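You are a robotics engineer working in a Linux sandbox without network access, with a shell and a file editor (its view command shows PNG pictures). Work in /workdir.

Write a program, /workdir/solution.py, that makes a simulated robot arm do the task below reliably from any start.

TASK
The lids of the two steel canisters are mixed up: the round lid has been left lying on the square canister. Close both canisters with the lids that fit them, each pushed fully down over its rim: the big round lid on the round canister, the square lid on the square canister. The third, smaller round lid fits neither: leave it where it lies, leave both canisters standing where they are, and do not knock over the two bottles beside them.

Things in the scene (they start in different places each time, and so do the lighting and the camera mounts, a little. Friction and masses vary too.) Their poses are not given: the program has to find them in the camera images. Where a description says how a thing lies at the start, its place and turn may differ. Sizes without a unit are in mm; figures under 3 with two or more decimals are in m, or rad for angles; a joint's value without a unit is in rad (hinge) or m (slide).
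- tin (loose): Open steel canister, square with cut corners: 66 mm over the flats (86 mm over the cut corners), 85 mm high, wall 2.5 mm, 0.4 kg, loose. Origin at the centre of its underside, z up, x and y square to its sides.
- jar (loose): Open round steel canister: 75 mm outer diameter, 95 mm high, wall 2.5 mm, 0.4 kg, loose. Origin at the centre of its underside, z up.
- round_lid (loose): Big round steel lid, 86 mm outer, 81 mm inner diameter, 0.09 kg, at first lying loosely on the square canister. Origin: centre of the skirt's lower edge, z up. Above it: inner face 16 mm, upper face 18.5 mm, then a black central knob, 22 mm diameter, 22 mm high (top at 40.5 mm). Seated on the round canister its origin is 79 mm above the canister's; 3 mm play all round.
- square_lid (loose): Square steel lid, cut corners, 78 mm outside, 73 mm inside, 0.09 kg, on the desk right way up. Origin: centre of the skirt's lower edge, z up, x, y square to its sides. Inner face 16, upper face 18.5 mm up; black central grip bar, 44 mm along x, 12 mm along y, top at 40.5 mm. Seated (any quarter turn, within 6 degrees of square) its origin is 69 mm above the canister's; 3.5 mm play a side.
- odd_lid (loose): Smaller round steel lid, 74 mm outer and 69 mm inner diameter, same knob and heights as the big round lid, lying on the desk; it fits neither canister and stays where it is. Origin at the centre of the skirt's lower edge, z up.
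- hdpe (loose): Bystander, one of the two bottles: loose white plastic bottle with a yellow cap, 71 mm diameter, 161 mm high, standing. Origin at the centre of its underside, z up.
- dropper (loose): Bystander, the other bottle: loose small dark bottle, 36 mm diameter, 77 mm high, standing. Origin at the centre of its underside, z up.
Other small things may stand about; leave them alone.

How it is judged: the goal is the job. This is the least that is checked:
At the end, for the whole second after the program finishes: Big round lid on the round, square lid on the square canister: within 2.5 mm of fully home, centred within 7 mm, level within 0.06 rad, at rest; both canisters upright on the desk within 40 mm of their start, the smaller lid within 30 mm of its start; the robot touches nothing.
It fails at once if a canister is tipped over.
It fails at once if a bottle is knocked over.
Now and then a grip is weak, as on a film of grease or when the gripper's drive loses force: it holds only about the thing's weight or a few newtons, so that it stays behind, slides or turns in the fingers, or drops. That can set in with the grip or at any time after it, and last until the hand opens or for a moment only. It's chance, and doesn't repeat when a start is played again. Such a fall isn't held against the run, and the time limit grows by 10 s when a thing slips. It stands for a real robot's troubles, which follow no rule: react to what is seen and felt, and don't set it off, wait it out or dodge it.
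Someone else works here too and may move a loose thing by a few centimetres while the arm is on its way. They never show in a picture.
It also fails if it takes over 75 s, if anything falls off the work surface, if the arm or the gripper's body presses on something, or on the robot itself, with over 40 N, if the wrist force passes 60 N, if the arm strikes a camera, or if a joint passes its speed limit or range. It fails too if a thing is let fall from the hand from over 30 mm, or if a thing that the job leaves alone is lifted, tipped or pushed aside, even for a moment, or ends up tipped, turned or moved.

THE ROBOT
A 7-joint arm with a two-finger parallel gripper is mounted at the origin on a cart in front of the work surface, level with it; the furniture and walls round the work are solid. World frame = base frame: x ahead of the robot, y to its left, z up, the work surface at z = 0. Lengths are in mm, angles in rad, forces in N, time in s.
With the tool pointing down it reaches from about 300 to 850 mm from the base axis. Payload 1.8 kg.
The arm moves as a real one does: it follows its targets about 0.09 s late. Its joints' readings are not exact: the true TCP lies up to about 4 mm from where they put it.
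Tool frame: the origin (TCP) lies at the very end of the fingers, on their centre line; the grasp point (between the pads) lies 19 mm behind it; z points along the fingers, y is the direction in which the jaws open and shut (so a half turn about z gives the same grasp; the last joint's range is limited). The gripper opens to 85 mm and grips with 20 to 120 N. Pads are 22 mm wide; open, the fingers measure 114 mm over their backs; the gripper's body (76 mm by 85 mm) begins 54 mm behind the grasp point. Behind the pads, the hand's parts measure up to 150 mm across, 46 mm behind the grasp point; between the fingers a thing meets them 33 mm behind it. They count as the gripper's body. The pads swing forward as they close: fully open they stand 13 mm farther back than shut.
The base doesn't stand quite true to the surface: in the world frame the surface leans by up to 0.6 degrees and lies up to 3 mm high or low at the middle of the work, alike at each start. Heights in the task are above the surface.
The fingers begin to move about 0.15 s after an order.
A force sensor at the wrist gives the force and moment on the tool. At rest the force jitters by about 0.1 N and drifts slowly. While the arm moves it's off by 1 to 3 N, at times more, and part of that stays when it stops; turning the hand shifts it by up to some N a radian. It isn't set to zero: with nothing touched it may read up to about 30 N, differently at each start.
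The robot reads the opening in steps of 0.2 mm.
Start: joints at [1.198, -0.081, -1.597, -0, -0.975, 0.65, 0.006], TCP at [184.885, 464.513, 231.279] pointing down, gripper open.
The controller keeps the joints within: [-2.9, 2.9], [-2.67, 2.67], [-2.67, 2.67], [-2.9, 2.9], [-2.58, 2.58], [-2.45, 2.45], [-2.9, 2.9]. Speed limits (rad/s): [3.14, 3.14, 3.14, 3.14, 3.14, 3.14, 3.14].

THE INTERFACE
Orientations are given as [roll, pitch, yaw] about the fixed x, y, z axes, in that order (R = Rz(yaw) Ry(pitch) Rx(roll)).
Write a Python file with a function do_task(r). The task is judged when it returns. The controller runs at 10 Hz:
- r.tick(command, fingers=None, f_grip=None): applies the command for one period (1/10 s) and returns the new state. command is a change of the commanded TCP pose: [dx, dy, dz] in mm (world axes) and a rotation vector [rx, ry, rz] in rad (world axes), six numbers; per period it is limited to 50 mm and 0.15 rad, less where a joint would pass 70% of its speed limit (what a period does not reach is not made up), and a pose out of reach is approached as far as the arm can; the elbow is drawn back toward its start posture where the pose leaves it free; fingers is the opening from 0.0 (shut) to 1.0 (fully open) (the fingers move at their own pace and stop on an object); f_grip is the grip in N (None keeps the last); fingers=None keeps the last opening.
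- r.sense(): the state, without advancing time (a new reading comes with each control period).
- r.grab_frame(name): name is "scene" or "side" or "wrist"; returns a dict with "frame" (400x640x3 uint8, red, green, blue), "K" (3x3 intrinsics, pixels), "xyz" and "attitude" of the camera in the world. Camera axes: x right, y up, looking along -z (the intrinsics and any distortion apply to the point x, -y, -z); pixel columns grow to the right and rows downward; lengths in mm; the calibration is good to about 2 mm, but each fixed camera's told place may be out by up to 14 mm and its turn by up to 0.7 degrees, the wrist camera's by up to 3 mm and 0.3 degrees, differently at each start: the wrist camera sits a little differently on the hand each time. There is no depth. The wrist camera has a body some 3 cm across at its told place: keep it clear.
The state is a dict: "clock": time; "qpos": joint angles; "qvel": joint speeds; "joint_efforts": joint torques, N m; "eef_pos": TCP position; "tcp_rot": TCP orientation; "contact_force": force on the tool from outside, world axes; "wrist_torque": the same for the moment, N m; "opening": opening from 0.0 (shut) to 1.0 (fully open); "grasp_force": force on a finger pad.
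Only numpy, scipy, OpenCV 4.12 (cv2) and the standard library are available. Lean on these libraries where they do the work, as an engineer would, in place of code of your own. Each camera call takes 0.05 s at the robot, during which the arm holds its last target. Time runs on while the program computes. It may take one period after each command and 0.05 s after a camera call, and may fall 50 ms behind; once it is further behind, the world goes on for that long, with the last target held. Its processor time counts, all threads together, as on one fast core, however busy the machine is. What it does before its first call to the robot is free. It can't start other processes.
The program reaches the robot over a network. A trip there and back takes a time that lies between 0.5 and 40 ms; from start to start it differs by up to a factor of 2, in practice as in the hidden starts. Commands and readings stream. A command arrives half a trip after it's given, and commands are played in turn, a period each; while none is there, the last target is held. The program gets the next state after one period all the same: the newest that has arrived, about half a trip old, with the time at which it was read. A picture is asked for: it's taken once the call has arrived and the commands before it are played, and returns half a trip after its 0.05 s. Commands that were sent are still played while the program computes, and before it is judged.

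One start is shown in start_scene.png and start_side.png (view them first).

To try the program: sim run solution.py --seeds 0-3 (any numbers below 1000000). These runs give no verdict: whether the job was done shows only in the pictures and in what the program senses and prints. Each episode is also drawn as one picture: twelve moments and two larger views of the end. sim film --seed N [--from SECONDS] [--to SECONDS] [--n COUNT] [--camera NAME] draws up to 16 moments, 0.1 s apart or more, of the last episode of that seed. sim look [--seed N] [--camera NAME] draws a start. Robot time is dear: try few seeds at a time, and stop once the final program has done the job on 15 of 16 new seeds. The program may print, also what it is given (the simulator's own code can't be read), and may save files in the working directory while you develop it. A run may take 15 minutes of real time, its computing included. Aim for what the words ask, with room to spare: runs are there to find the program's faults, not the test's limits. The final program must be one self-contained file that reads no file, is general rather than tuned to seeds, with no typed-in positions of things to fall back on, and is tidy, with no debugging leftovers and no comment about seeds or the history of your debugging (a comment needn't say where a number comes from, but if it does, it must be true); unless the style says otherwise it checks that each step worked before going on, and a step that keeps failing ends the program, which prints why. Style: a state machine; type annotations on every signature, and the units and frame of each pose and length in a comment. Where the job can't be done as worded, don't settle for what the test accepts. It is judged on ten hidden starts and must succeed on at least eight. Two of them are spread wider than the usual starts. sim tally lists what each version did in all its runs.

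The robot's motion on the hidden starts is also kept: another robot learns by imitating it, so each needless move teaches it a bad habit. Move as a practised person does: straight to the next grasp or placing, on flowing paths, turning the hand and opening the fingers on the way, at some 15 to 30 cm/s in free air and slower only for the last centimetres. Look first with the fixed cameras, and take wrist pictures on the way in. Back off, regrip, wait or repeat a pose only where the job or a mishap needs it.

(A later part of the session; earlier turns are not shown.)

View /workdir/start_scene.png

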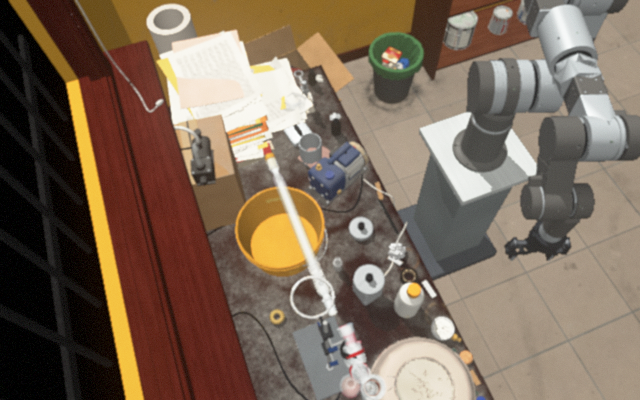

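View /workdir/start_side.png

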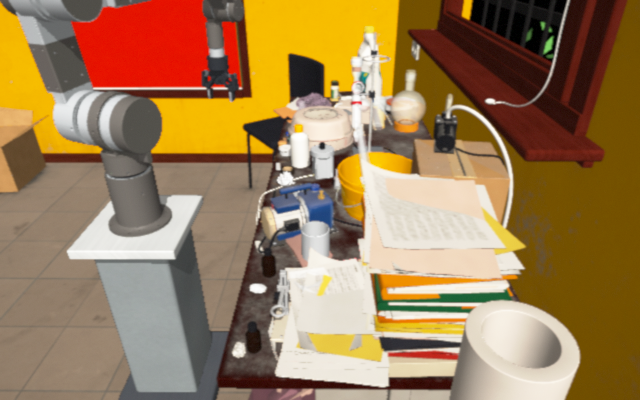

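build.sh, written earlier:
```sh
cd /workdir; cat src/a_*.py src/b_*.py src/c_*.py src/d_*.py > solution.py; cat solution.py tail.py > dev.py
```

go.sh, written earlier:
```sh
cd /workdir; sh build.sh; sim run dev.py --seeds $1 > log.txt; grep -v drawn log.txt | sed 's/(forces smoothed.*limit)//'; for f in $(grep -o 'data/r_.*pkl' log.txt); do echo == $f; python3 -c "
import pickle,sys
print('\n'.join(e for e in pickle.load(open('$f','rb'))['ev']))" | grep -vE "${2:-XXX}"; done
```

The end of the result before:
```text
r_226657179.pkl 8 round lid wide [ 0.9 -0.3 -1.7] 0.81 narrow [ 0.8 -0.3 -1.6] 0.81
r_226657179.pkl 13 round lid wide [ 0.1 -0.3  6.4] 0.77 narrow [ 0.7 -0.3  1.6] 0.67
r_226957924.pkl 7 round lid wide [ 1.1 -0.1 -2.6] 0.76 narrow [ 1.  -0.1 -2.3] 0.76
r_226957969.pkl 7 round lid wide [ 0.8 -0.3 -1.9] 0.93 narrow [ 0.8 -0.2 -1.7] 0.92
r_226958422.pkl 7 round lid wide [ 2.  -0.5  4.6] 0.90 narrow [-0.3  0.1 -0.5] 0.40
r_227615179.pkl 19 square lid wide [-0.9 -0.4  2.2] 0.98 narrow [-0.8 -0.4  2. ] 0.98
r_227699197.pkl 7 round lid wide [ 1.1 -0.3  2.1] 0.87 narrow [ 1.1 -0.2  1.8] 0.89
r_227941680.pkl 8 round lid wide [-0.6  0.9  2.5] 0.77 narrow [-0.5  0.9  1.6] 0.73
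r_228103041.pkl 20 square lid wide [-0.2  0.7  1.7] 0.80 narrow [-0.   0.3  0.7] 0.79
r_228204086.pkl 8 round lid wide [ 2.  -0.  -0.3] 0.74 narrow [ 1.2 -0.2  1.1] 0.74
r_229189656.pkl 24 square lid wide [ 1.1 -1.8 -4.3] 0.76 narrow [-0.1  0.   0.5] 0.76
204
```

```bash
cd /workdir && cat > e.py <<'E'
from ed import *
rep(D,"    def measure_held_lid(","    def feel_grip(",'''    def measure_held_lid(self, view: View, tcp: Pose) -> None:
        """Update the lid's pose in the hand; it can slide along the pads and swing between them."""
        self.grip_faltered = False
        to_world = np.kron(np.eye(2), tcp[:3, :3])
        turn = 0.03 if self.lid.period else 0.001   # rad

        def attempt(slide: float, swing: float, doubt: list[float], reaches: tuple[float, ...]) -> Estimate:
            """Fit from a guess; `slide` (mm), `swing` (rad) and their `doubt` are in the tool frame."""
            start = tcp @ make_pose((0, 0, slide), (0, swing, 0)) @ self.in_hand
            prior = Estimate(start, to_world @ np.diag(np.square(doubt)) @ to_world.T)
            return fit(view, self.lid, start, prior, reaches)

        # Edges behind the lid can lure a wide fit: the larger a change, the better it has to fit.
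        wide = (10.0, 6.0, 3.0, 2.0)    # pixels
        fits = [attempt(0, 0, [1.5, 1, 2, 0.005, 0.02, turn], (2.0, 2.0)),
                attempt(0, 0, [3, 2, 6, 0.005, 0.02, turn], wide)]
        if max(e.quality for e in fits) < 0.6:
            fits += [attempt(slide, swing, [3, 2, 6, 0.005, 0.1, turn], wide)
                     for slide, swing in ((10, 0), (4, 0.2), (4, -0.2))]
        best = fits[np.argmax([e.quality - charge for e, charge in zip(fits, (0, 0.03, 0.13, 0.13, 0.13))])]
        if best.quality > GOOD_FIT:
            self.in_hand = np.linalg.inv(tcp) @ best.pose

''')
E
python3 e.py; sh build.sh; grep -n -A4 "best.pose$" src/d_job.py | tail -8; sh go.sh 120-123 'track.*True|->'
```

```text
612:            self.in_hand = np.linalg.inv(tcp) @ best.pose
613-
614-    def feel_grip(self) -> None:
615-        """Notice a grip that falters, and one that has lost its lid."""
616-        if not self.holding:
seed 120: ran (17.08 s, 0.42 s of it while the program computed)
  peaks : {'wrist_N': 15.17, 'joint_speed': 0.29}
  printed:
    Both canisters are closed.
    /workdir/data/r_229348132.pkl
seed 121: ran (18.77 s, 0.29 s of it while the program computed)
  peaks : {'wrist_N': 19.34, 'joint_speed': 0.56}; upsets: ['square_lid was moved 15 mm at 6.8 s']
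  printed:
    Both canisters are closed.
    /workdir/data/r_229348378.pkl
seed 122: ran (29.79 s, 0.34 s of it while the program computed)
  peaks : {'wrist_N': 13.91, 'joint_speed': 0.7}; upsets: ['square_lid was moved 25 mm at 7.6 s']
  printed:
    15.5 s: the square canister did not take the lid.
    19.9 s: the square canister did not take the lid.
    24.1 s: the square canister did not take the lid.
    28.4 s: the square canister did not take the lid.
    Giving up: the square canister did not take the lid 4 times.
    /workdir/data/r_229348542.pkl
seed 123: ran (18.1 s, 0.48 s of it while the program computed)
  peaks : {'wrist_N': 16.73, 'joint_speed': 0.44}; upsets: ['square_lid was moved 18 mm at 3.4 s']
  printed:
    Both canisters are closed.
    /workdir/data/r_229348175.pkl
4 run
== data/r_229348132.pkl
0.00 plan round lid [534.25 174.66 108.52   3.14   0.     0.  ] w21 skew 0.0 crowd 0 len 505 T 2.4 top 231 minclear 25
3.80   f6 held [ -2.8   0.6 -27.5] rpy[-1.4 -0.5  0. ] q0.88 seen0.61
3.80 plan round canister [ 445.18 -288.39  129.47    3.17    0.01   -1.04] w20 skew 0.0 crowd 0 len 554 T 2.6 top 211 minclear 19
5.28   f7 held [ -2.9   0.5 -28.1] rpy[-1.4 -0.6  0. ] q0.84 seen0.61
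5.77   f8 held [ -2.9   0.6 -28.1] rpy[-1.3 -0.6  0. ] q0.90 seen0.61
6.25   f9 held [ -2.9   0.5 -28.4] rpy[-1.3 -0.6  0. ] q0.87 seen0.61
8.13   tin turn [533.6 179.    0. ] rpy[ 0.   0.  65.7]
8.13 plan square lid [ 559.35 -192.98   23.55    3.14    0.     -0.38] w12 skew 0.0 crowd 6 len 263 T 1.5 top 155 minclear 16
8.82   f11 home round lid True [ 449.6 -281.8   75.4] rpy[ -0.2  -0.3 -59.5] rel [1.7 0.7 0.8] q0.86 seen0.89
10.55   f15 held [ -1.7   0.8 -21.8] rpy[ -0.1   0.2 179.6] q0.90 seen0.57
10.55 plan square canister [535.06 180.28 113.75   3.14   0.     1.15] w11 skew 0.0 crowd 0 len 563 T 2.7 top 226 minclear 17
12.03   f16 held [ -1.6   0.9 -21.6] rpy[ -0.1   0.4 179.9] q0.91 seen0.57
12.52   f17 held [ -1.6   0.9 -21.8] rpy[ -0.1   0.6 179.8] q0.88 seen0.57
12.90   f18 held [ -1.6   0.9 -21.9] rpy[ -0.1   0.6 179.7] q0.87 seen0.57
15.68   f19 home square lid True [531.  178.4  64.1] rpy[   0.7   -0.1 -114.9] rel [ 3.  -2.6 -0.2] q0.87 seen0.80
== data/r_229348378.pkl
0.00 plan round lid [547.04 387.11 108.54   3.14   0.     0.  ] w21 skew 0.0 crowd 0 len 425 T 2.2 top 231 minclear 25
1.43 plan round lid [560.91 372.23 108.12   3.14   0.     0.  ] w21 skew 0.0 crowd 0 len 228 T 1.3 top 213 minclear 19
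3.57   f7 held [ -1.1  -2.5 -25.6] rpy[-0.7 -1.2  0. ] q0.81 seen0.61
3.57 plan round canister [ 550.62 -230.3   127.63    3.15    0.02   -1.04] w20 skew 0.0 crowd 0 len 676 T 3.1 top 204 minclear 20
5.65   f8 held [ -1.3  -2.5 -25.8] rpy[-0.7 -0.9  0. ] q0.84 seen0.61
6.03   f9 held [ -1.4  -2.5 -25.8] rpy[-0.6 -0.6  0. ] q0.84 seen0.61
6.03 plan round canister [ 546.75 -243.97  126.54    3.15    0.01   -1.04] w20 skew 0.0 crowd 0 len 84 T 0.8 top 183 minclear 25
6.42   f10 held [ -1.4  -2.5 -25.7] rpy[-0.6 -0.5  0. ] q0.88 seen0.61
8.40   tin turn [560.  368.7   0. ] rpy[0.  0.  5.3]
8.40 plan square lid [ 666.4  -143.27   28.      3.14   -0.42    0.89] w44 skew 0.0 crowd 74 len 293 T 2.5 top 165 minclear 7
8.98   f12 home round lid True [ 543.8 -243.7   79.3] rpy[ -0.1  -0.4 -59.7] rel [ 0.3 -0.5  1.6] q0.88 seen0.69
11.72   f16 held [-13.4  -3.4 -24.4] rpy[24.1  0.1 89.8] q0.90 seen0.44
11.72 plan square canister [556.37 370.73 119.72   3.14  -0.42   1.67] w42 skew 0.0 crowd 0 len 717 T 3.2 top 224 minclear 4
13.71   f17 held [-13.5  -3.4 -24.2] rpy[24.2  0.1 89.5] q0.98 seen0.47
14.29   f18 held [-13.4  -3.6 -24.2] rpy[24.2  0.1 89.9] q0.95 seen0.44
17.38   f19 home square lid True [560.8 372.   65.8] rpy[   0.1    0.4 -173.9] rel [ 0.5  0.2 -1. ] q0.99 seen0.92
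== data/r_229348542.pkl
0.00 plan round lid [529.39 270.19 108.55   3.14   0.    -0.  ] w21 skew 0.0 crowd 0 len 448 T 2.2 top 231 minclear 25
1.57 plan round lid [528.55 254.92 106.7    3.14   0.    -0.  ] w21 skew 0.0 crowd 0 len 215 T 1.3 top 208 minclear 25
3.52   f6 held [ -1.6  -1.6 -24.8] rpy[-2.3 -1.  -0. ] q0.76 seen0.62
3.52 plan round canister [ 527.27 -269.85  126.84    3.18    0.02   -0.8 ] w20 skew 0.0 crowd 0 len 613 T 2.8 top 216 minclear 18
5.29   f7 held [ -1.9  -1.5 -25.1] rpy[-2.2 -1.1 -0. ] q0.83 seen0.60
5.29 plan round canister [ 524.86 -285.6   124.01    3.18    0.02   -0.8 ] w20 skew 0.0 crowd 9 len 193 T 1.2 top 200 minclear 23
5.67   f8 held [ -1.8  -1.6 -25.1] rpy[-2.2 -1.  -0. ] q0.77 seen0.61
6.16   f9 held [ -1.8  -1.5 -24.6] rpy[-2.1 -0.9 -0. ] q0.86 seen0.61
8.13   tin turn [529.3 253.2   0. ] rpy[0.  0.  3.1]
8.13 plan square lid [ 668.14 -150.24   29.18    3.14   -0.54    0.33] w44 skew 0.0 crowd 12 len 293 T 1.9 top 151 minclear 13
8.72   f11 home round lid True [ 524.  -284.1   77.9] rpy[ -0.    0.  -45.9] rel [ 1.6 -0.6  2.8] q0.91 seen0.34
8.90 plan square lid [ 663.76 -186.73   25.23    3.14   -0.54   -0.92] w12 skew 0.3 crowd 66 len 197 T 1.3 top 148 minclear 11
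10.93   f16 held [-18.8   8.2 -28.2] rpy[  0.4 -29.2 177.2] q-0.04 seen0.43
10.93 plan square canister [532.68 245.95 125.91   3.12  -0.51   0.11] w11 skew 0.0 crowd 0 len 626 T 2.9 top 207 minclear -0
12.82   f17 held [-18.8   8.2 -28.2] rpy[  0.4 -29.2 177.2] q0.14 seen0.42
13.19   f18 held [-18.8   8.2 -28.2] rpy[  0.4 -29.2 177.2] q0.26 seen0.37
15.47   f19 held [-18.8   8.2 -28.2] rpy[  0.4 -29.2 177.2] q0.26 seen0.36
15.47 MISHAP the square canister did not take the lid
16.96   f20 held [-18.8   8.2 -28.2] rpy[  0.4 -29.2 177.2] q0.14 seen0.43
16.96 plan square canister [534.11 248.27 123.08   3.12  -0.51   0.14] w11 skew 0.0 crowd 0 len 158 T 1.2 top 184 minclear 25
17.33   f21 held [-18.8   8.2 -28.2] rpy[  0.4 -29.2 177.2] q-0.10 seen0.34
17.72   f22 held [-18.8   8.2 -28.2] rpy[  0.4 -29.2 177.2] q0.05 seen0.42
19.90   f23 held [-18.8   8.2 -28.2] rpy[  0.4 -29.2 177.2] q0.23 seen0.36
19.90 MISHAP the square canister did not take the lid
21.38   f24 held [-18.8   8.2 -28.2] rpy[  0.4 -29.2 177.2] q0.10 seen0.43
21.38 plan square canister [534.73 248.12 122.39   3.12  -0.51   0.14] w11 skew 0.0 crowd 0 len 154 T 1.2 top 181 minclear 25
21.96   f25 held [-18.8   8.2 -28.2] rpy[  0.4 -29.2 177.2] q0.08 seen0.43
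24.14   f26 held [-18.8   8.2 -28.2] rpy[  0.4 -29.2 177.2] q0.31 seen0.36
24.14 MISHAP the square canister did not take the lid
25.62   f27 held [-18.8   8.2 -28.2] rpy[  0.4 -29.2 177.2] q0.15 seen0.43
25.62 plan square canister [534.92 248.01 122.23   3.12  -0.51   0.14] w11 skew 0.0 crowd 0 len 154 T 1.2 top 181 minclear 25
26.21   f28 held [-18.8   8.2 -28.2] rpy[  0.4 -29.2 177.2] q0.18 seen0.42
28.39   f29 held [-18.8   8.2 -28.2] rpy[  0.4 -29.2 177.2] q0.37 seen0.43
28.39 MISHAP the square canister did not take the lid
== data/r_229348175.pkl
0.00 plan round lid [ 485.13 -209.63  108.54    3.14    0.      0.  ] w21 skew 0.0 crowd 0 len 790 T 3.5 top 235 minclear 25
4.84   f6 held [ -0.6  -0.2 -24.6] rpy[-0.6 -0.2 -0. ] q0.95 seen0.61
4.84 plan round canister [536.88 189.44 126.56   3.15   0.     0.78] w20 skew 0.0 crowd 0 len 509 T 2.5 top 216 minclear 25
6.12   f7 held [ -0.6  -0.2 -24.7] rpy[-0.7 -0.2 -0. ] q0.94 seen0.61
6.61   f8 held [ -0.6  -0.2 -24.7] rpy[-0.7 -0.2 -0. ] q0.92 seen0.61
7.08   f9 held [ -0.6  -0.3 -24.7] rpy[-0.7 -0.1 -0. ] q0.91 seen0.61
8.87   tin turn [ 494.8 -214.6    0. ] rpy[ 0.   0.  80.7]
8.87 plan square lid [ 591.32 -286.42   26.76    3.14   -0.3    -1.26] w12 skew 0.0 crowd 11 len 569 T 2.8 top 173 minclear 11
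9.45   f11 home round lid True [536.3 187.5  77.7] rpy[-0.5  1.  44.9] rel [ 1.3 -0.4  2.7] q0.98 seen0.88
10.53 plan square lid [ 610.82 -298.73   28.64    3.14   -0.42   -0.97] w12 skew 0.3 crowd 116 len 225 T 1.3 top 151 minclear 5
12.55   f16 held [-14.3  -0.3 -24.5] rpy[  0.2 -23.7 180. ] q0.21 seen0.44
12.55 plan square canister [ 494.53 -217.76  120.19    3.14   -0.41   -1.73] w11 skew 0.0 crowd 0 len 295 T 1.7 top 180 minclear -24
13.62   f17 held [-14.8  -0.  -24.6] rpy[   0.2  -23.6 -179.9] q0.87 seen0.48
16.71   f18 home square lid True [ 490.4 -214.6   67.6] rpy[-0.3  0.3 84.2] rel [ 2.1 -2.3 -1.3] q0.98 seen0.76
```

```bash
cd /workdir && export OPENBLAS_NUM_THREADS=1; python3 show.py data/r_229348542.pkl t 9.6 11.3 | tail -17;  python3 show.py data/r_229348542.pkl 12 13 14 15 16 17 | sed -n '/^8.13 plan/,/^13/p'
```

View /workdir/pics/s.png

```text
26.99 CARRY -> SEAT tcp [528.7 244.  139.9] err [-6.8 -3.7 12.8] open 10.6
28.39   f29 held [-18.8   8.2 -28.2] rpy[  0.4 -29.2 177.2] q0.37 seen0.43
28.39 MISHAP the square canister did not take the lid
9.67 [ 607.8 -165.6   77.7] v204 w0.13 [-21.6 -13.9  21.4] F [-3.5  4.9 -2.8] T [222.1 444.5 -13. ] op 35.9 gf 0.0
9.85 [ 623.3 -165.1   68.6] v180 w0.10 [-21.9  -6.2  17.4] F [-4.9  7.4 -1.6] T [363.  521.3 -17.6] op 35.9 gf 0.0
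9.95 [ 637.5 -168.    62.2] v159 w0.05 [-21.9  -5.4  19.5] F [-0.7  6.6 -1.5] T [326.7 190.7  54.9] op 35.9 gf 0.0
10.05 [ 648.8 -172.1   56.6] v133 w0.02 [-22.3  -2.   13. ] F [-1.4  5.1 -1.9] T [297.6 341.3 -19.9] op 35.9 gf 0.0
10.23 [ 656.2 -176.    49.7] v108 w0.00 [-15.7  -2.4  11.3] F [-3.6  5.5 -2.4] T [339.3 409.6 -48.8] op 35.9 gf 0.0
10.33 [ 660.6 -179.5   42.5] v 91 w0.00 [-10.4   1.   16.9] F [-1.2  6.  -1.8] T [351.  177.4  56. ] op 35.9 gf 0.0
10.43 [ 663.  -182.5   35.8] v 77 w0.00 [-9.4 -0.  14.2] F [-2.2  4.8 -2. ] T [342.6 261.1  18.2] op 35.9 gf 0.0
10.53 [ 664.8 -184.9   30.8] v 59 w0.00 [-8.4 -1.2 12. ] F [-5.4  7.6  9.5] T [-97.1   2.6 -71.4] op 35.9 gf 6.4
10.63 [ 665.8 -186.3   28. ] v 33 w0.00 [-3.3 -2.1 12.8] F [0.4 6.6 0.3] T [329.1  17.1 116.5] op 35.9 gf 0.3
10.73 [ 666.2 -186.8   26.9] v 12 w0.00 [-8.8 -3.5  5.1] F [-2.7  6.3 -2.8] T [392.1 296.1  18.4] op 34.6 gf 0.2
10.83 [ 666.2 -186.8   26.9] v  0 w0.00 [-7.4 -4.2  4.3] F [-1.6  6.3 -1.8] T [370.2 238.4  41.3] op 20.4 gf 0.1
10.93 [ 666.2 -186.8   26.9] v  0 w0.00 [-6.5 -4.3  4.9] F [-1.7  5.9 -2.7] T [408.  315.4  11.1] op 10.6 gf 46.6
11.12 [ 665.3 -185.6   29.5] v 30 w0.00 [-5.6 -5.5  2.1] F [-2.   5.8 -2.4] T [344.8 286.9 -17.8] op 10.6 gf 46.7
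11.22 [ 662.8 -182.2   36.5] v 81 w0.00 [-3.2 -8.8 -4.6] F [-0.9  6.5 -4.1] T [491.2 321.1  52. ] op 10.6 gf 46.6
8.13 plan square lid [ 668.14 -150.24   29.18    3.14   -0.54    0.33] w44 skew 0.0 crowd 12 len 293 T 1.9 top 151 minclear 13
8.72   f11 home round lid True [ 524.  -284.1   77.9] rpy[ -0.    0.  -45.9] rel [ 1.6 -0.6  2.8] q0.91 seen0.34
8.90   f12 track square lid True [ 661.6 -183.9   -3.9] rpy[ -0.1  -0.1 110. ] q0.96 seen1.00 sd [0.3 0.4 0.9] tcp [ 540. -259.  156.]
8.90 plan square lid [ 663.76 -186.73   25.23    3.14   -0.54   -0.92] w12 skew 0.3 crowd 66 len 197 T 1.3 top 148 minclear 11
9.28   f13 track square lid True [ 663.6 -184.1   -4. ] rpy[ -0.2  -0.1 109.5] q0.98 seen1.00 sd [0.3 0.2 0.8] tcp [ 565. -210.  137.]
9.67   f14 track square lid True [ 664.1 -184.3   -2.1] rpy[ -0.4  -0.1 109.5] q0.98 seen0.96 sd [0.2 0.2 0.6] tcp [ 589. -177.   96.]
10.05   f15 track square lid True [ 664.1 -183.9   -2.3] rpy[ -0.4  -0.1 109.6] q0.98 seen0.80 sd [0.2 0.2 0.5] tcp [ 631. -175.   67.]
10.53 REACH -> GRASP tcp [ 656.4 -186.1   42.8] err [-8.4 -1.2 12. ] open 35.9
10.93   f16 held [-18.8   8.2 -28.2] rpy[  0.4 -29.2 177.2] q-0.04 seen0.43
10.93 GRASP -> CARRY tcp [ 659.7 -191.    31.6] err [-6.5 -4.2  4.7] open 10.6
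10.93 plan square canister [532.68 245.95 125.91   3.12  -0.51   0.11] w11 skew 0.0 crowd 0 len 626 T 2.9 top 207 minclear -0
12.82   f17 held [-18.8   8.2 -28.2] rpy[  0.4 -29.2 177.2] q0.14 seen0.42
12.82   f17 track square canister True [528.  251.6   2.6] rpy[-0.  -0.1  5.1] q0.85 seen0.64 sd [0.7 0.6 1.3] tcp [528.  92. 218.]
13.19   f18 held [-18.8   8.2 -28.2] rpy[  0.4 -29.2 177.2] q0.26 seen0.37
```

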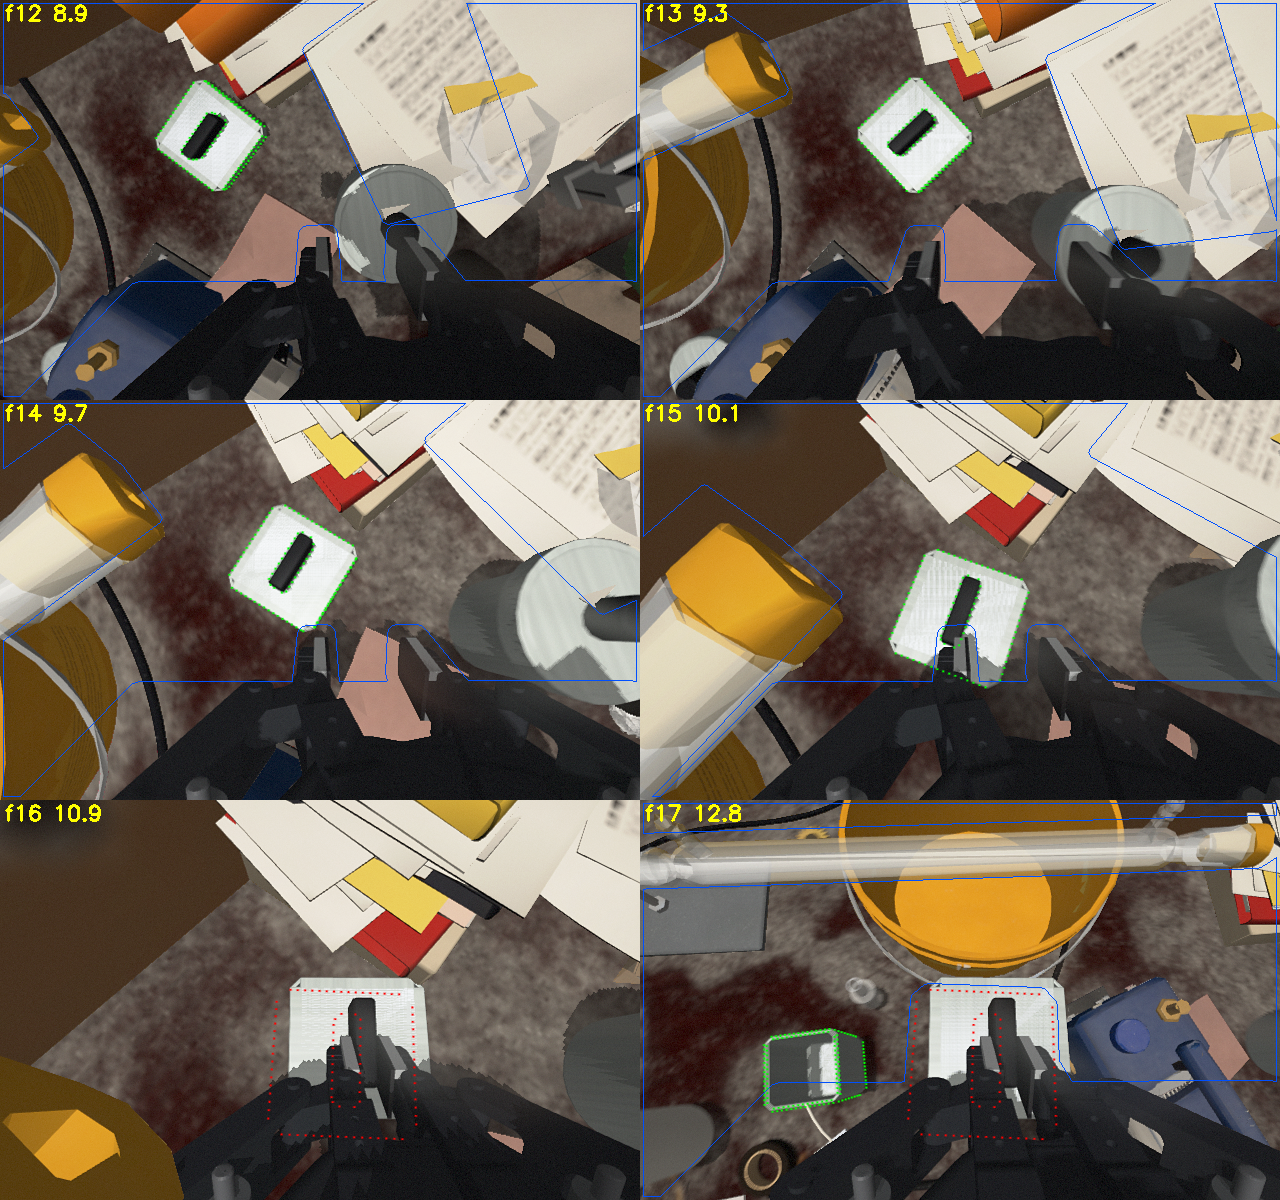

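```bash
cd /workdir && export OPENBLAS_NUM_THREADS=1; cat > t13.py <<'E'
import pickle,glob
from solution import *
np.set_printoptions(precision=2,suppress=True,linewidth=200)
def series(L):
    P=hand_pose(HOME); T=[];C=[];M=[];Q=[];V=[]
    for c,f,st in L['ticks']:
        P=displaced(P,np.array(c,float)); C.append(P); T.append(st['clock']); M.append(make_pose(st['eef_pos'],st['tcp_rot'])); Q.append(st['qpos']);V.append(st['qvel'])
    return np.array(T),C,M,np.array(Q),np.array(V)
L=pickle.load(open('data/r_229348542.pkl','rb')); T,C,M,Q,V=series(L)
for i in range(len(T)):
    if 8.1<T[i]<10.6: print('%.2f'%T[i],'w%.3f'%np.linalg.norm(L['ticks'][i][0][3:]),Q[i],V[i],(Q[i]-Q[i-1])*10,displacement(C[i-1],M[i]))
for f in sorted(glob.glob('data/r_*.pkl')):
    T,C,M,Q,V=series(pickle.load(open(f,'rb')))
    dq=np.abs(np.diff(Q,axis=0))*10
    print(f,'qv %.2f j%d'%(np.abs(V).max(),np.abs(V).max(0).argmax()),'dq %.2f'%dq.max(),'qmax',np.abs(Q).max(0),'min|q5| %.2f'%np.abs(Q[:,5]).min(),'end',displacement(C[-1],M[-1]))
E
python3 t13.py
```

```text
8.13 w0.000 [-0.52  0.28 -1.5   0.04 -0.79  0.59  0.27] [ 0.   -0.    0.01  0.   -0.    0.01  0.  ] [-0.    0.02 -0.03  0.   -0.01 -0.01 -0.  ] [-1.08  0.26 -3.55  0.    0.   -0.  ]
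8.32 w0.000 [-0.52  0.28 -1.5   0.04 -0.79  0.59  0.27] [-0.    0.   -0.02 -0.   -0.02  0.01 -0.  ] [ 0.   -0.    0.01 -0.    0.01 -0.01  0.  ] [-0.37 -0.11 -3.14  0.    0.   -0.  ]
8.42 w0.000 [-0.52  0.28 -1.5   0.04 -0.79  0.59  0.27] [-0.   -0.05  0.03  0.   -0.06  0.09 -0.  ] [ 0.   -0.02  0.01 -0.   -0.03  0.04 -0.  ] [-1.55  0.82 -5.06  0.    0.    0.  ]
8.52 w0.037 [-0.52  0.27 -1.49  0.04 -0.8   0.6   0.27] [-0.   -0.16  0.08 -0.01 -0.07  0.04 -0.11] [-0.   -0.09  0.07 -0.   -0.08  0.1  -0.02] [-2.55  1.47 -6.    0.    0.01  0.  ]
8.62 w0.080 [-0.52  0.24 -1.49  0.03 -0.81  0.6   0.25] [ 0.12 -0.35 -0.02 -0.08 -0.09 -0.   -0.33] [ 0.04 -0.26  0.02 -0.06 -0.09  0.02 -0.2 ] [-2.23 -3.47 -4.07  0.    0.   -0.01]
8.72 w0.123 [-0.5   0.2  -1.5   0.03 -0.81  0.59  0.21] [ 0.27 -0.53 -0.29 -0.08 -0.01 -0.33 -0.61] [ 0.21 -0.46 -0.14 -0.08 -0.06 -0.14 -0.45] [ 1.6  -6.69  3.12 -0.   -0.   -0.01]
8.90 w0.130 [-0.46  0.12 -1.56  0.02 -0.81  0.54  0.12] [-0.01 -0.12 -0.2  -0.07  0.06 -0.38 -0.5 ] [ 0.41 -0.73 -0.59 -0.07 -0.02 -0.49 -0.86] [ 3.61 -2.    8.8  -0.01 -0.01  0.01]
9.08 w0.086 [-0.43  0.08 -1.62  0.02 -0.81  0.49  0.03] [-0.04 -0.09 -0.11 -0.08  0.13 -0.29 -0.33] [ 0.29 -0.47 -0.6  -0.02  0.02 -0.52 -0.84] [-1.73 -1.95  4.13 -0.    0.    0.  ]
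9.18 w0.039 [-0.41  0.06 -1.65  0.02 -0.8   0.45  0.  ] [ 0.36 -0.23 -0.43  0.04  0.1  -0.39 -0.08] [ 0.21 -0.17 -0.3   0.01  0.13 -0.37 -0.34] [-1.25 -9.    4.89 -0.    0.   -0.02]
9.28 w0.083 [-0.37  0.04 -1.7   0.02 -0.78  0.4   0.02] [ 0.42 -0.2  -0.52 -0.19  0.19 -0.53  0.79] [ 0.34 -0.22 -0.47 -0.03  0.15 -0.47  0.24] [-1.32 -7.19  5.53  0.    0.   -0.02]
9.47 w0.129 [-0.31  0.02 -1.77 -0.03 -0.76  0.34  0.17] [ 0.13 -0.06 -0.17 -0.5   0.14 -0.32  1.2 ] [ 0.64 -0.21 -0.72 -0.42  0.23 -0.64  1.46] [-3.52 -0.21 -0.66  0.    0.01 -0.02]
9.57 w0.133 [-0.25  0.   -1.81 -0.1  -0.73  0.28  0.35] [ 0.8  -0.08 -0.56 -0.82  0.26 -0.52  2.07] [ 0.57 -0.12 -0.43 -0.74  0.28 -0.6   1.77] [ 1.97 -8.83  9.8   0.    0.    0.01]
9.67 w0.128 [-0.18  0.01 -1.86 -0.2  -0.71  0.24  0.56] [ 0.71  0.12 -0.3  -1.08  0.18 -0.23  2.19] [ 0.71  0.04 -0.46 -0.98  0.21 -0.37  2.15] [-6.84 -8.39  8.55  0.01  0.02  0.03]
9.85 w0.097 [-0.1   0.05 -1.87 -0.33 -0.68  0.22  0.82] [ 0.11  0.15  0.05 -0.58 -0.03  0.08  1.23] [ 0.83  0.39 -0.16 -1.33  0.29 -0.24  2.63] [-6.45 -5.65  8.3   0.02  0.02  0.03]
9.95 w0.054 [-0.06  0.09 -1.86 -0.42 -0.66  0.22  0.98] [ 0.49  0.6   0.15 -0.82  0.25  0.01  1.47] [ 0.4   0.42  0.11 -0.92  0.18 -0.02  1.59] [-7.69 -8.31 13.13  0.02  0.02  0.05]
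10.05 w0.016 [-0.03  0.15 -1.84 -0.49 -0.65  0.23  1.1 ] [ 0.15  0.56  0.3  -0.46  0.13  0.1   0.73] [ 0.28  0.6   0.24 -0.65  0.16  0.11  1.16] [-10.97  -6.06   7.38   0.02   0.03   0.05]
10.23 w0.001 [-0.02  0.21 -1.8  -0.52 -0.63  0.24  1.15] [ 0.03  0.07  0.07 -0.01  0.    0.08  0.03] [ 0.05  0.57  0.38 -0.31  0.17  0.09  0.52] [-8.34 -6.26  4.45  0.02  0.03  0.04]
10.33 w0.001 [-0.02  0.23 -1.78 -0.52 -0.62  0.24  1.15] [-0.07  0.29  0.18 -0.05  0.16 -0.    0.  ] [-0.02  0.21  0.17 -0.03  0.13 -0.    0.01] [-6.1  -2.58  9.72  0.02  0.02  0.04]
10.43 w0.001 [-0.03  0.25 -1.77 -0.53 -0.61  0.23  1.15] [-0.07  0.26  0.07 -0.03  0.08 -0.05  0.01] [-0.07  0.28  0.12 -0.04  0.11 -0.02  0.01] [-6.94 -3.07  7.59  0.02  0.03  0.04]
10.53 w0.000 [-0.04  0.27 -1.76 -0.53 -0.6   0.23  1.15] [-0.05  0.13  0.13 -0.05  0.08 -0.05 -0.  ] [-0.06  0.2   0.06 -0.05  0.08 -0.06  0.02] [-6.56 -3.57  6.99  0.02  0.03  0.04]
data/r_226657179.pkl qv 0.63 j0 dq 0.73 qmax [1.2  0.24 1.75 0.01 1.   0.67 0.41] min|q5| 0.44 end [-0.07 -0.05 -0.04 -0.    0.    0.  ]
data/r_226957924.pkl qv 2.15 j6 dq 2.56 qmax [1.2  0.65 2.07 0.58 1.17 0.72 1.85] min|q5| 0.20 end [ 1.77  2.44 -2.23  0.    0.01 -0.01]
data/r_226957969.pkl qv 0.76 j1 dq 0.87 qmax [1.2  0.51 1.99 0.26 1.13 0.79 0.95] min|q5| 0.31 end [ 1.73 -1.26 -2.26 -0.   -0.    0.  ]
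data/r_226958019.pkl qv 0.99 j6 dq 1.22 qmax [1.2  0.38 1.96 0.25 0.98 0.72 0.88] min|q5| 0.26 end [ 2.96 -0.21 -2.31  0.   -0.   -0.  ]
data/r_226958422.pkl qv 1.76 j6 dq 2.35 qmax [1.2  0.55 1.81 0.45 0.98 0.78 1.24] min|q5| 0.26 end [ 1.62  2.1  -2.32  0.   -0.   -0.  ]
data/r_227614689.pkl qv 1.40 j6 dq 1.94 qmax [1.2  0.55 1.73 0.4  0.98 0.77 1.28] min|q5| 0.27 end [ 0.68  1.69 -3.46  0.   -0.   -0.  ]
data/r_227615113.pkl qv 1.41 j6 dq 1.81 qmax [1.2  0.53 2.19 0.43 1.18 0.65 1.5 ] min|q5| 0.03 end [ 1.09 -1.47 -1.92 -0.   -0.    0.  ]
data/r_227615179.pkl qv 0.83 j6 dq 1.12 qmax [1.2  0.53 1.62 0.12 0.98 0.78 0.75] min|q5| 0.39 end [ 2.02  0.61 -2.41  0.   -0.   -0.  ]
data/r_227616252.pkl qv 1.00 j6 dq 1.00 qmax [1.2  0.59 1.97 0.01 1.21 0.73 1.08] min|q5| 0.44 end [ 0.96 -0.65 -3.19 -0.   -0.   -0.  ]
data/r_227699197.pkl qv 1.18 j6 dq 1.36 qmax [1.2  0.55 1.61 0.29 0.98 0.97 2.05] min|q5| 0.43 end [ 0.49 -0.12 -2.28  0.   -0.    0.  ]
data/r_227706007.pkl qv 0.91 j0 dq 0.91 qmax [1.2  0.66 2.02 0.02 1.25 0.87 0.62] min|q5| 0.41 end [ 0.89 -0.71 -2.78 -0.   -0.   -0.  ]
data/r_227875534.pkl qv 1.62 j6 dq 2.04 qmax [1.2  0.52 1.93 0.31 1.17 0.75 1.35] min|q5| 0.28 end [ 1.6  -1.66 -2.74 -0.   -0.    0.  ]
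data/r_227875595.pkl qv 0.66 j6 dq 0.70 qmax [1.2  0.35 1.69 0.02 1.   0.69 0.77] min|q5| 0.45 end [ 0.8   0.8  -2.16  0.   -0.    0.  ]
data/r_227875622.pkl qv 1.23 j6 dq 1.52 qmax [1.2  0.56 1.61 0.18 0.98 0.87 1.82] min|q5| 0.48 end [ 0.19  1.68 -2.17  0.   -0.    0.  ]
data/r_227875792.pkl qv 0.98 j6 dq 1.21 qmax [1.2  0.56 1.96 0.01 1.19 0.76 0.88] min|q5| 0.41 end [ 0.99 -0.49 -3.3  -0.   -0.    0.  ]
data/r_227934271.pkl qv 0.68 j6 dq 0.84 qmax [1.2  0.61 1.83 0.02 1.   0.83 0.76] min|q5| 0.40 end [ 1.16  0.31 -2.82  0.   -0.   -0.  ]
data/r_227941680.pkl qv 1.15 j6 dq 1.27 qmax [1.2  0.58 1.73 0.29 0.99 0.8  1.39] min|q5| 0.31 end [ 0.88  1.36 -1.74  0.   -0.   -0.  ]
data/r_227949217.pkl qv 0.85 j0 dq 0.85 qmax [1.2  0.6  1.98 0.   1.21 0.75 1.92] min|q5| 0.45 end [ 1.11 -0.44 -3.07 -0.   -0.    0.  ]
data/r_227957524.pkl qv 0.61 j0 dq 0.67 qmax [1.2  0.31 1.79 0.01 0.98 0.66 0.54] min|q5| 0.41 end [ 1.13  0.28 -2.63  0.   -0.    0.  ]
data/r_228103041.pkl qv 1.41 j6 dq 1.75 qmax [1.2  0.59 1.97 0.02 1.21 0.73 1.09] min|q5| 0.44 end [ 1.01 -0.6  -3.21 -0.   -0.    0.  ]
data/r_228103480.pkl qv 1.95 j6 dq 2.46 qmax [1.2  0.55 1.84 0.41 0.98 0.78 1.05] min|q5| 0.25 end [ 1.04  1.79 -3.01  0.   -0.   -0.  ]
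data/r_228204086.pkl qv 1.21 j6 dq 1.40 qmax [1.2  0.45 1.66 0.29 0.98 0.74 2.24] min|q5| 0.40 end [ 1.    1.42 -1.98  0.   -0.   -0.  ]
data/r_228204263.pkl qv 0.91 j0 dq 0.91 qmax [1.2  0.66 2.02 0.02 1.25 0.87 0.62] min|q5| 0.41 end [ 1.11 -0.39 -2.81 -0.   -0.    0.  ]
data/r_228306501.pkl qv 0.80 j0 dq 0.80 qmax [1.2  0.53 1.93 0.01 1.18 0.81 0.69] min|q5| 0.55 end [-0.19 -0.27 -0.21  0.    0.    0.  ]
data/r_228307256.pkl qv 1.59 j6 dq 2.00 qmax [1.2  0.53 1.95 0.23 1.03 0.87 1.06] min|q5| 0.28 end [-0.34  1.74 -0.35 -0.    0.   -0.  ]
data/r_228710610.pkl qv 1.51 j6 dq 1.79 qmax [1.2  0.48 1.9  0.01 1.16 0.66 1.36] min|q5| 0.38 end [ 1.12 -0.51 -2.58 -0.   -0.    0.  ]
data/r_228710860.pkl qv 1.40 j6 dq 1.76 qmax [1.2  0.49 1.8  0.18 0.99 0.74 1.7 ] min|q5| 0.46 end [ 0.85  2.67 -2.5   0.   -0.    0.  ]
data/r_228711109.pkl qv 1.14 j6 dq 1.17 qmax [1.2  0.56 1.91 0.41 1.   0.88 2.29] min|q5| 0.26 end [ 0.32  1.34 -2.07  0.   -0.   -0.  ]
data/r_228711742.pkl qv 0.97 j6 dq 0.97 qmax [1.2  0.47 1.71 0.03 0.98 0.74 0.7 ] min|q5| 0.45 end [ 1.15  0.4  -2.88  0.   -0.   -0.  ]
data/r_228979243.pkl qv 1.13 j6 dq 1.19 qmax [1.2  0.58 1.82 0.54 0.99 0.89 2.07] min|q5| 0.18 end [ 0.25  1.36 -2.11  0.   -0.   -0.  ]
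data/r_229041928.pkl qv 1.64 j2 dq 1.68 qmax [1.2  0.92 1.93 0.22 0.98 1.23 0.74] min|q5| 0.22 end [ 9.44  1.31 31.23 -0.07  0.06  0.04]
data/r_229189656.pkl qv 1.41 j6 dq 1.74 qmax [1.2  0.49 1.95 0.43 1.04 0.74 1.93] min|q5| 0.22 end [ 2.7   2.28 -1.18  0.   -0.   -0.  ]
data/r_229189767.pkl qv 1.52 j6 dq 1.79 qmax [1.2  0.48 1.92 0.02 1.15 0.66 1.36] min|q5| 0.38 end [ 1.21 -0.36 -2.59 -0.   -0.    0.  ]
data/r_229348132.pkl qv 0.91 j6 dq 0.91 qmax [1.2  0.35 1.69 0.03 1.   0.68 0.89] min|q5| 0.48 end [ 1.18  0.21 -2.9   0.   -0.    0.  ]
data/r_229348175.pkl qv 1.33 j6 dq 1.36 qmax [1.2  0.5  1.92 0.43 1.16 0.65 1.72] min|q5| 0.22 end [ 0.91 -1.33 -2.14 -0.   -0.    0.  ]
data/r_229348378.pkl qv 1.73 j6 dq 1.79 qmax [1.2  0.49 1.73 0.45 0.98 0.74 1.5 ] min|q5| 0.37 end [ 0.86  1.7  -2.27  0.   -0.   -0.  ]
data/r_229348542.pkl qv 2.19 j6 dq 2.63 qmax [1.2  0.64 2.21 0.54 0.98 0.65 1.16] min|q5| 0.13 end [-3.42 -3.07 -0.27 -0.01  0.02  0.05]
```

```bash
cd /workdir && export OPENBLAS_NUM_THREADS=1; cat > t14.py <<'E'
import pickle,glob
from solution import *
exec(open('t13.py').read().split('L=pickle')[0])
X=[];Y=[]
for f in sorted(glob.glob('data/r_*.pkl')):
    T,C,M,Q,V=series(pickle.load(open(f,'rb')))
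    H=hand_near(np.array(M),0); H[:,5]=np.unwrap(H[:,5]); Z=np.array(M)[:,:3,2]
    tw=np.abs(np.diff(H[:,5]-bearing(H))); ax=np.linalg.norm(np.diff(Z,axis=0),axis=1); dq=np.abs(np.diff(Q,axis=0)).max(1)
    X.append(np.c_[tw,ax]); Y.append(dq)
X=np.vstack(X)*10;Y=np.concatenate(Y)*10; k=Y>1.4
print(k.sum())
for c in (0,.5,1,1.3,1.6,2):
    r=Y[k]/(X[k,0]+c*X[k,1]); print(c,np.percentile(r,[5,50,90,98,100]))
r=Y/(X[:,0]+1.3*X[:,1]+1e-9)
print(np.c_[X,Y][k&(r>1.1)])
E
python3 t14.py
```

```text
80
0 [ 0.99  1.44  2.16  7.76 21.38]
0.5 [0.97 1.2  1.64 3.07 4.24]
1 [0.89 1.02 1.27 1.93 2.35]
1.3 [0.82 0.96 1.05 1.58 1.86]
1.6 [0.77 0.9  1.   1.33 1.56]
2 [0.69 0.83 0.96 1.1  1.32]
[[0.74 0.96 2.35]
 [0.07 0.53 1.4 ]
 [0.13 0.66 1.41]
 [0.26 0.44 1.5 ]
 [0.49 0.69 1.68]
 [1.11 0.58 2.15]
 [1.23 0.75 2.63]
 [0.66 0.53 1.59]]
```

```bash
cd /workdir && export OPENBLAS_NUM_THREADS=1; cat > e.py <<'E'
from ed import *
sub(C,[("""TURN_SPEED = 1.3        # rad/s
""","""TURN_SPEED = 1.3        # of the hand (rad/s)
WRIST_SPEED = 1.7       # of the wrist's joints (rad/s)
JOINT_SPEED_CAP = 2.1   # near this the controller cuts commands short (rad/s)
"""),
("""        durations = np.maximum(lengths / speed, np.linalg.norm(steps[:, 3:], axis=1) / TURN_SPEED)
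""","""        # Roughly what the last joint turns: against the arm's swing, and to make up for a changing lean.
        axes = Rotation.from_euler("xyz", self.hands[:, 3:]).as_matrix()[:, :, 2]
        wrist = (np.abs(np.diff(self.hands[:, 5] - bearing(self.hands)))
                 + 2 * np.linalg.norm(np.diff(axes, axis=0), axis=1))
        durations = np.max([lengths / speed, np.linalg.norm(steps[:, 3:], axis=1) / TURN_SPEED,
                            wrist / WRIST_SPEED], axis=0)
"""),
("""    def read_mount(""",'''    def settle(self) -> None:
        """Come to rest, and go on from the measured pose; what the controller cut short is lost."""
        for _ in range(6):
            self.step()
        self.command = hand_near(self.tcp, self.command[5])
        self.halt(self.command[:3])

    def read_mount(''')])
sub(D,[('''"""One period of a move, watching the grip and the wrist force."""''','''"""One period of a move, watching the grip, the wrist force and the joints' speeds."""'''),
("""            raise Mishap(target, "was not reached without a bump")
""","""            raise Mishap(target, "was not reached without a bump")
        if np.abs(arm.state["qvel"]).max() > JOINT_SPEED_CAP:
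            arm.settle()
            raise Mishap(target, "was approached too fast for a joint")
""")])
rep(D,"    def measure_held_lid(","    def feel_grip(",'''    def measure_held_lid(self, view: View, tcp: Pose) -> None:
        """Update the lid's pose in the hand; it can slide along the pads and swing between them."""
        self.grip_faltered = False
        lid, last = self.lid, tcp @ self.in_hand
        to_world = np.kron(np.eye(2), tcp[:3, :3])

        def attempt(start: Pose, doubt: list[float], reaches: tuple[float, ...]) -> Estimate:
            """Fit from a guess with this doubt: x, y, z (mm) and swing (rad) in the tool frame."""
            variances = np.square([*doubt[:3], 0.005, doubt[3], 0.03 if lid.period else 0.001])
            prior = Estimate(start, to_world @ np.diag(variances) @ to_world.T)
            return fit(view, lid, start, prior, reaches)

        wide = (10.0, 6.0, 3.0, 2.0)    # pixels
        fits = [attempt(last, [1.5, 1, 2, 0.02], (2.0, 2.0)), attempt(last, [3, 2, 6, 0.02], wide)]
        if max(e.quality for e in fits) < 0.6:
            starts = [tcp @ make_pose((0, 0, slide), (0, swing, 0)) @ self.in_hand
                      for slide, swing in ((10, 0), (4, 0.2), (4, -0.2))]    # mm, rad; tool frame
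            starts += [aligned(pose, lid, last)
                       for pose in candidates(view, lid, around(last[:2, 3], 22.0), last[2, 3], 2)]
            fits += [attempt(start, [3, 2, 6, 0.1], wide) for start in starts]
        # Edges behind the lid can lure a wide fit: the larger a change, the better it has to fit.
        charges = [0.0, 0.03] + [0.13] * (len(fits) - 2)
        best = fits[np.argmax([e.quality - charge for e, charge in zip(fits, charges)])]
        if best.quality > GOOD_FIT:
            self.in_hand = np.linalg.inv(tcp) @ best.pose

''')
E
python3 e.py; sh build.sh; cat > t15.py <<'E'
import pickle,glob,re,types,time
from solution import *
np.set_printoptions(precision=1,suppress=True,linewidth=200)
rng=np.random.default_rng(0); res=[]
for f in sorted(glob.glob('data/r_229*.pkl'))+sorted(glob.glob('data/r_2287*.pkl')):
    L=pickle.load(open(f,'rb'))
    for k,e in enumerate(L['ev']):
        m=re.search(r'f(\d+) held',e)
        if not m: continue
        fr=L['frames'][int(m[1])]; v=View(fr); name,pose,ok=fr['draw'][0]; lid={'round lid':ROUND_LID,'square lid':SQUARE_LID}[name]
        st=[t[2] for t in L['ticks'] if t[2]['clock']<=fr['t']+1e-6][-1]
        if 'GRASP ->' in L['ev'][k+1]: mount=np.linalg.inv(make_pose(st['eef_pos'],st['tcp_rot']))@v.camera
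        tcp=v.camera@np.linalg.inv(mount); hide_hand(v,tcp,st['opening']*85)
        ih=np.linalg.inv(tcp)@pose
        d=np.r_[rng.uniform(-12,12),rng.uniform(-8,8),0,0,0,0]*ok
        J=types.SimpleNamespace(lid=lid,in_hand=np.linalg.inv(tcp)@displaced(pose,np.r_[tcp[:3,0]*[1,1,0]*d[0]+tcp[:3,1]*d[1],0,0,0]))
        Job.measure_held_lid(J,v,tcp)
        err=(J.in_hand-ih)[:3,3]
        if ok: res.append(np.linalg.norm(err))
        if not ok or np.linalg.norm(err)>2.5: print(f[5:],m[1],name,ok,d[:2],err,'%.2f'%judge(v,lid,tcp@J.in_hand)[0])
print(len(res),np.percentile(res,[50,90]))
E
python3 t15.py
```

```text
r_229189656.pkl 17 square lid False [0. 0.] [0. 0. 0.] 0.24
r_229189656.pkl 21 square lid False [-0. -0.] [0. 0. 0.] 0.30
r_229189656.pkl 24 square lid True [ 2.8 -1.9] [ 1.3 -2.1 -5.6] 0.64
r_229189656.pkl 28 square lid True [-8.8  3.5] [-6.2  0.2 -2.6] 0.62
r_229348175.pkl 16 square lid False [0. 0.] [0. 0. 0.] 0.14
r_229348542.pkl 16 square lid False [-0.  0.] [7.  9.4 5.4] 0.79
r_229348542.pkl 17 square lid False [ 0. -0.] [7.9 8.4 4. ] 0.88
r_229348542.pkl 18 square lid False [ 0. -0.] [7.9 8.4 3.6] 0.81
r_229348542.pkl 19 square lid False [0. 0.] [8.  8.3 4. ] 0.93
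r_229348542.pkl 20 square lid False [ 0. -0.] [7.9 8.5 4. ] 0.92
r_229348542.pkl 21 square lid False [ 0. -0.] [7.9 8.5 3.9] 0.94
r_229348542.pkl 22 square lid False [-0. -0.] [7.8 8.5 3.9] 0.82
r_229348542.pkl 23 square lid False [0. 0.] [8.  8.3 3.9] 0.91
r_229348542.pkl 24 square lid False [-0. -0.] [7.9 8.6 4. ] 0.94
r_229348542.pkl 25 square lid False [ 0. -0.] [7.8 8.6 4.1] 0.81
r_229348542.pkl 26 square lid False [-0. -0.] [8.  8.3 3.9] 0.91
r_229348542.pkl 27 square lid False [0. 0.] [7.9 8.6 4. ] 0.94
r_229348542.pkl 28 square lid False [0. 0.] [7.8 8.6 4.1] 0.80
r_229348542.pkl 29 square lid False [-0. -0.] [8.  8.3 3.9] 0.92
r_228710860.pkl 14 square lid False [-0. -0.] [0. 0. 0.] 0.25
r_228711109.pkl 19 square lid True [9.1 5. ] [11.9  0.4 -4.3] 0.56
79 [0.1 0.8]
```

```bash
cd /workdir && sh go.sh 122,124,125 'track.*True|held'
```

```text
seed 122: ran (18.18 s, 0.23 s of it while the program computed)
  peaks : {'wrist_N': 11.4, 'joint_speed': 0.51}; upsets: ['square_lid was moved 25 mm at 7.5 s']
  printed:
    Both canisters are closed.
    /workdir/data/r_229689875.pkl
seed 124: ran (20.49 s, 0.22 s of it while the program computed)
  peaks : {'wrist_N': 15.27, 'joint_speed': 0.5}
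  printed:
    Both canisters are closed.
    /workdir/data/r_229690870.pkl
seed 125: stopped at 12.11 s: the arm or the gripper's body pressed on something with over 40 N (gripper body on carton_c0) (12.11 s, 0.18 s of it while the program computed)
  peaks : {'wrist_N': 31.31, 'joint_speed': 0.46}; upsets: ['square_lid was moved 32 mm at 6.8 s']
  printed:
    /workdir/data/r_229690702.pkl
3 run
== data/r_229689875.pkl
0.00 plan round lid [529.39 270.19 108.55   3.14   0.    -0.  ] w21 skew 0.0 crowd 0 len 448 T 2.2 top 231 minclear 25
1.46 plan round lid [528.65 254.82 106.56   3.14   0.    -0.  ] w21 skew 0.0 crowd 0 len 215 T 1.3 top 208 minclear 25
3.01 REACH -> GRASP tcp [530.  253.8 115.1] err [0.7 0.6 7.4] open 45.3
3.41 GRASP -> CARRY tcp [530.  253.7 104.6] err [0.6 0.5 0.7] open 20.2
3.41 plan round canister [ 527.4  -270.06  126.72    3.18    0.02   -0.8 ] w20 skew 0.0 crowd 0 len 613 T 2.8 top 216 minclear 18
5.18 plan round canister [ 525.09 -285.57  124.33    3.18    0.02   -0.8 ] w20 skew 0.0 crowd 9 len 193 T 1.2 top 200 minclear 23
6.72 CARRY -> SEAT tcp [ 527.5 -285.5  132.4] err [ 2.9 -0.7  7.8] open 20.2
7.72 SEAT -> RELEASE tcp [ 524.8 -285.   101.4] err [ 0.1 -0.2  3.5] open 20.2
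8.03   tin turn [529.4 253.2   0. ] rpy[0.  0.  2.9]
8.03 RELEASE -> REACH tcp [ 523.6 -284.4   98.6] err [-1.   0.4 -3.5] open 33.8
8.03 plan square lid [ 668.24 -150.34   29.18    3.14   -0.54    0.33] w44 skew 0.0 crowd 12 len 294 T 2.2 top 152 minclear 13
8.61   f11 home round lid True [ 523.9 -284.3   77.4] rpy[ -0.1   0.1 -45.9] rel [ 1.4 -0.8  2.3] q0.92 seen0.34
8.79 plan square lid [ 663.6  -186.73   25.2     3.14   -0.54   -0.92] w12 skew 0.3 crowd 66 len 207 T 1.6 top 150 minclear 11
10.82 REACH -> GRASP tcp [ 662.8 -183.1   33.2] err [-2.9  2.6  3.8] open 35.9
11.22 GRASP -> CARRY tcp [ 667.2 -186.5   27.8] err [0.7 0.3 0.6] open 10.8
11.22 plan square canister [534.2  254.73 122.59   3.13  -0.53   0.06] w11 skew 0.0 crowd 0 len 630 T 2.9 top 216 minclear -0
14.38 CARRY -> SEAT tcp [534.2 254.7 129.2] err [ 0.2 -0.2  5. ] open 10.8
15.68 SEAT -> RELEASE tcp [535.7 256.1  93.8] err [1.7 1.2 4.3] open 10.8
15.98 RELEASE -> WITHDRAW tcp [534.4 254.7  91.2] err [ 0.3 -0.2 -3.4] open 24.4
16.78   f18 home square lid True [532.8 255.3  63.6] rpy[  -0.3    0.9 -175.2] rel [ 3.8  1.8 -5.9] q0.95 seen0.68
16.78 WITHDRAW -> DONE tcp [499.9 253.9 159.5] err [3.8 2.  0.3] open 24.8
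== data/r_229690870.pkl
0.00 plan round lid [ 506.57 -217.98  108.53    3.14    0.      0.  ] w21 skew 0.0 crowd 0 len 806 T 3.5 top 235 minclear 25
2.67 plan round lid [ 500.89 -246.87  107.63    3.14    0.      0.  ] w21 skew 0.0 crowd 0 len 259 T 1.4 top 206 minclear 25
4.55 REACH -> GRASP tcp [ 498.5 -247.9  116.1] err [ 0.8 -0.1  6.9] open 45.3
4.95 GRASP -> CARRY tcp [ 498.5 -248.1  107.7] err [ 0.9 -0.3  0.8] open 20.0
4.95 plan round canister [563.73 311.09 126.64   3.15   0.01   0.78] w20 skew 0.0 crowd 0 len 650 T 3.0 top 204 minclear 21
8.32 CARRY -> SEAT tcp [561.2 308.3 134.1] err [0.8 0.1 8.4] open 20.0
9.32 SEAT -> RELEASE tcp [560.7 308.2  99.8] err [ 0.3 -0.   3.6] open 20.0
9.62   tin turn [ 497.6 -247.8    0. ] rpy[ 0.   0.  61.9]
9.62 RELEASE -> REACH tcp [559.8 307.8  96.9] err [-0.5 -0.4 -3.6] open 33.4
9.62 plan square lid [ 607.16 -201.85   25.39    3.14   -0.17    0.44] w44 skew 0.0 crowd 0 len 644 T 2.9 top 190 minclear 16
10.22   f12 home round lid True [561.7 307.1  75. ] rpy[-0.5  0.8 44.9] rel [ 1.7 -0.   1.6] q0.96 seen0.91
13.10 REACH -> GRASP tcp [ 600.1 -207.9   29. ] err [-1.5 -2.6  5.2] open 68.0
13.50 GRASP -> CARRY tcp [ 602.7 -205.9   22.6] err [ 0.8 -0.8  0.8] open 42.5
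13.50 plan square canister [ 498.6  -248.97  116.65    3.14   -0.2    -2.05] w42 skew 0.0 crowd 0 len 259 T 2.9 top 151 minclear 10
16.77 CARRY -> SEAT tcp [ 500.5 -249.6  126.9] err [0.  0.4 8.7] open 43.0
17.98 SEAT -> RELEASE tcp [ 501.4 -250.4   86.6] err [ 0.9 -0.4  3.7] open 43.2
18.27 RELEASE -> WITHDRAW tcp [ 500.1 -250.3   84.5] err [-0.4 -0.2 -2.7] open 56.1
19.07   f20 home square lid True [ 502.7 -250.8   64.8] rpy[ -0.4  -0.2 -32.4] rel [ 3.1 -2.2 -1.4] q0.92 seen0.92
19.07 WITHDRAW -> DONE tcp [ 508.8 -238.6  157.6] err [ 0.5 -1.5 -3.2] open 56.5
== data/r_229690702.pkl
0.00 plan round lid [580.12 400.03 108.53   3.14   0.     1.18] w22 skew 0.0 crowd 0 len 455 T 2.3 top 235 minclear 25
3.02 REACH -> GRASP tcp [585.7 412.2 119.4] err [1.2 1.4 9.6] open 45.7
3.42 GRASP -> CARRY tcp [585.  411.3 106.7] err [0.5 0.6 0.9] open 20.0
3.42 plan round canister [ 531.97 -246.41  126.73    3.16   -0.01   -0.39] w20 skew 0.0 crowd 0 len 736 T 3.3 top 201 minclear 20
7.09 CARRY -> SEAT tcp [ 526.6 -254.3  140.9] err [ 2.3 -1.5 10.4] open 20.9
8.49 SEAT -> RELEASE tcp [ 524.4 -252.8   97.3] err [ 0.1 -0.   2.5] open 21.3
8.79   tin turn [584.5 410.8   0. ] rpy[ 0.   0.  -1.9]
8.79 RELEASE -> REACH tcp [ 525.3 -252.4   96.4] err [ 1.1  0.3 -1.6] open 33.4
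8.79 plan square lid [ 700.67 -160.91   28.03    3.14   -0.42    0.19] w12 skew 0.0 crowd 181 len 311 T 1.8 top 134 minclear -0
9.49   f11 home round lid True [ 520.7 -256.1   78.5] rpy[ -0.2  -0.5 -89.7] rel [-2.1 -2.5  1.6] q0.86 seen0.75
9.69 plan square lid [ 716.37 -142.44   24.15    3.14   -0.17   -2.7 ] w12 skew 0.3 crowd 157 len 495 T 3.3 top 274 minclear -6
```

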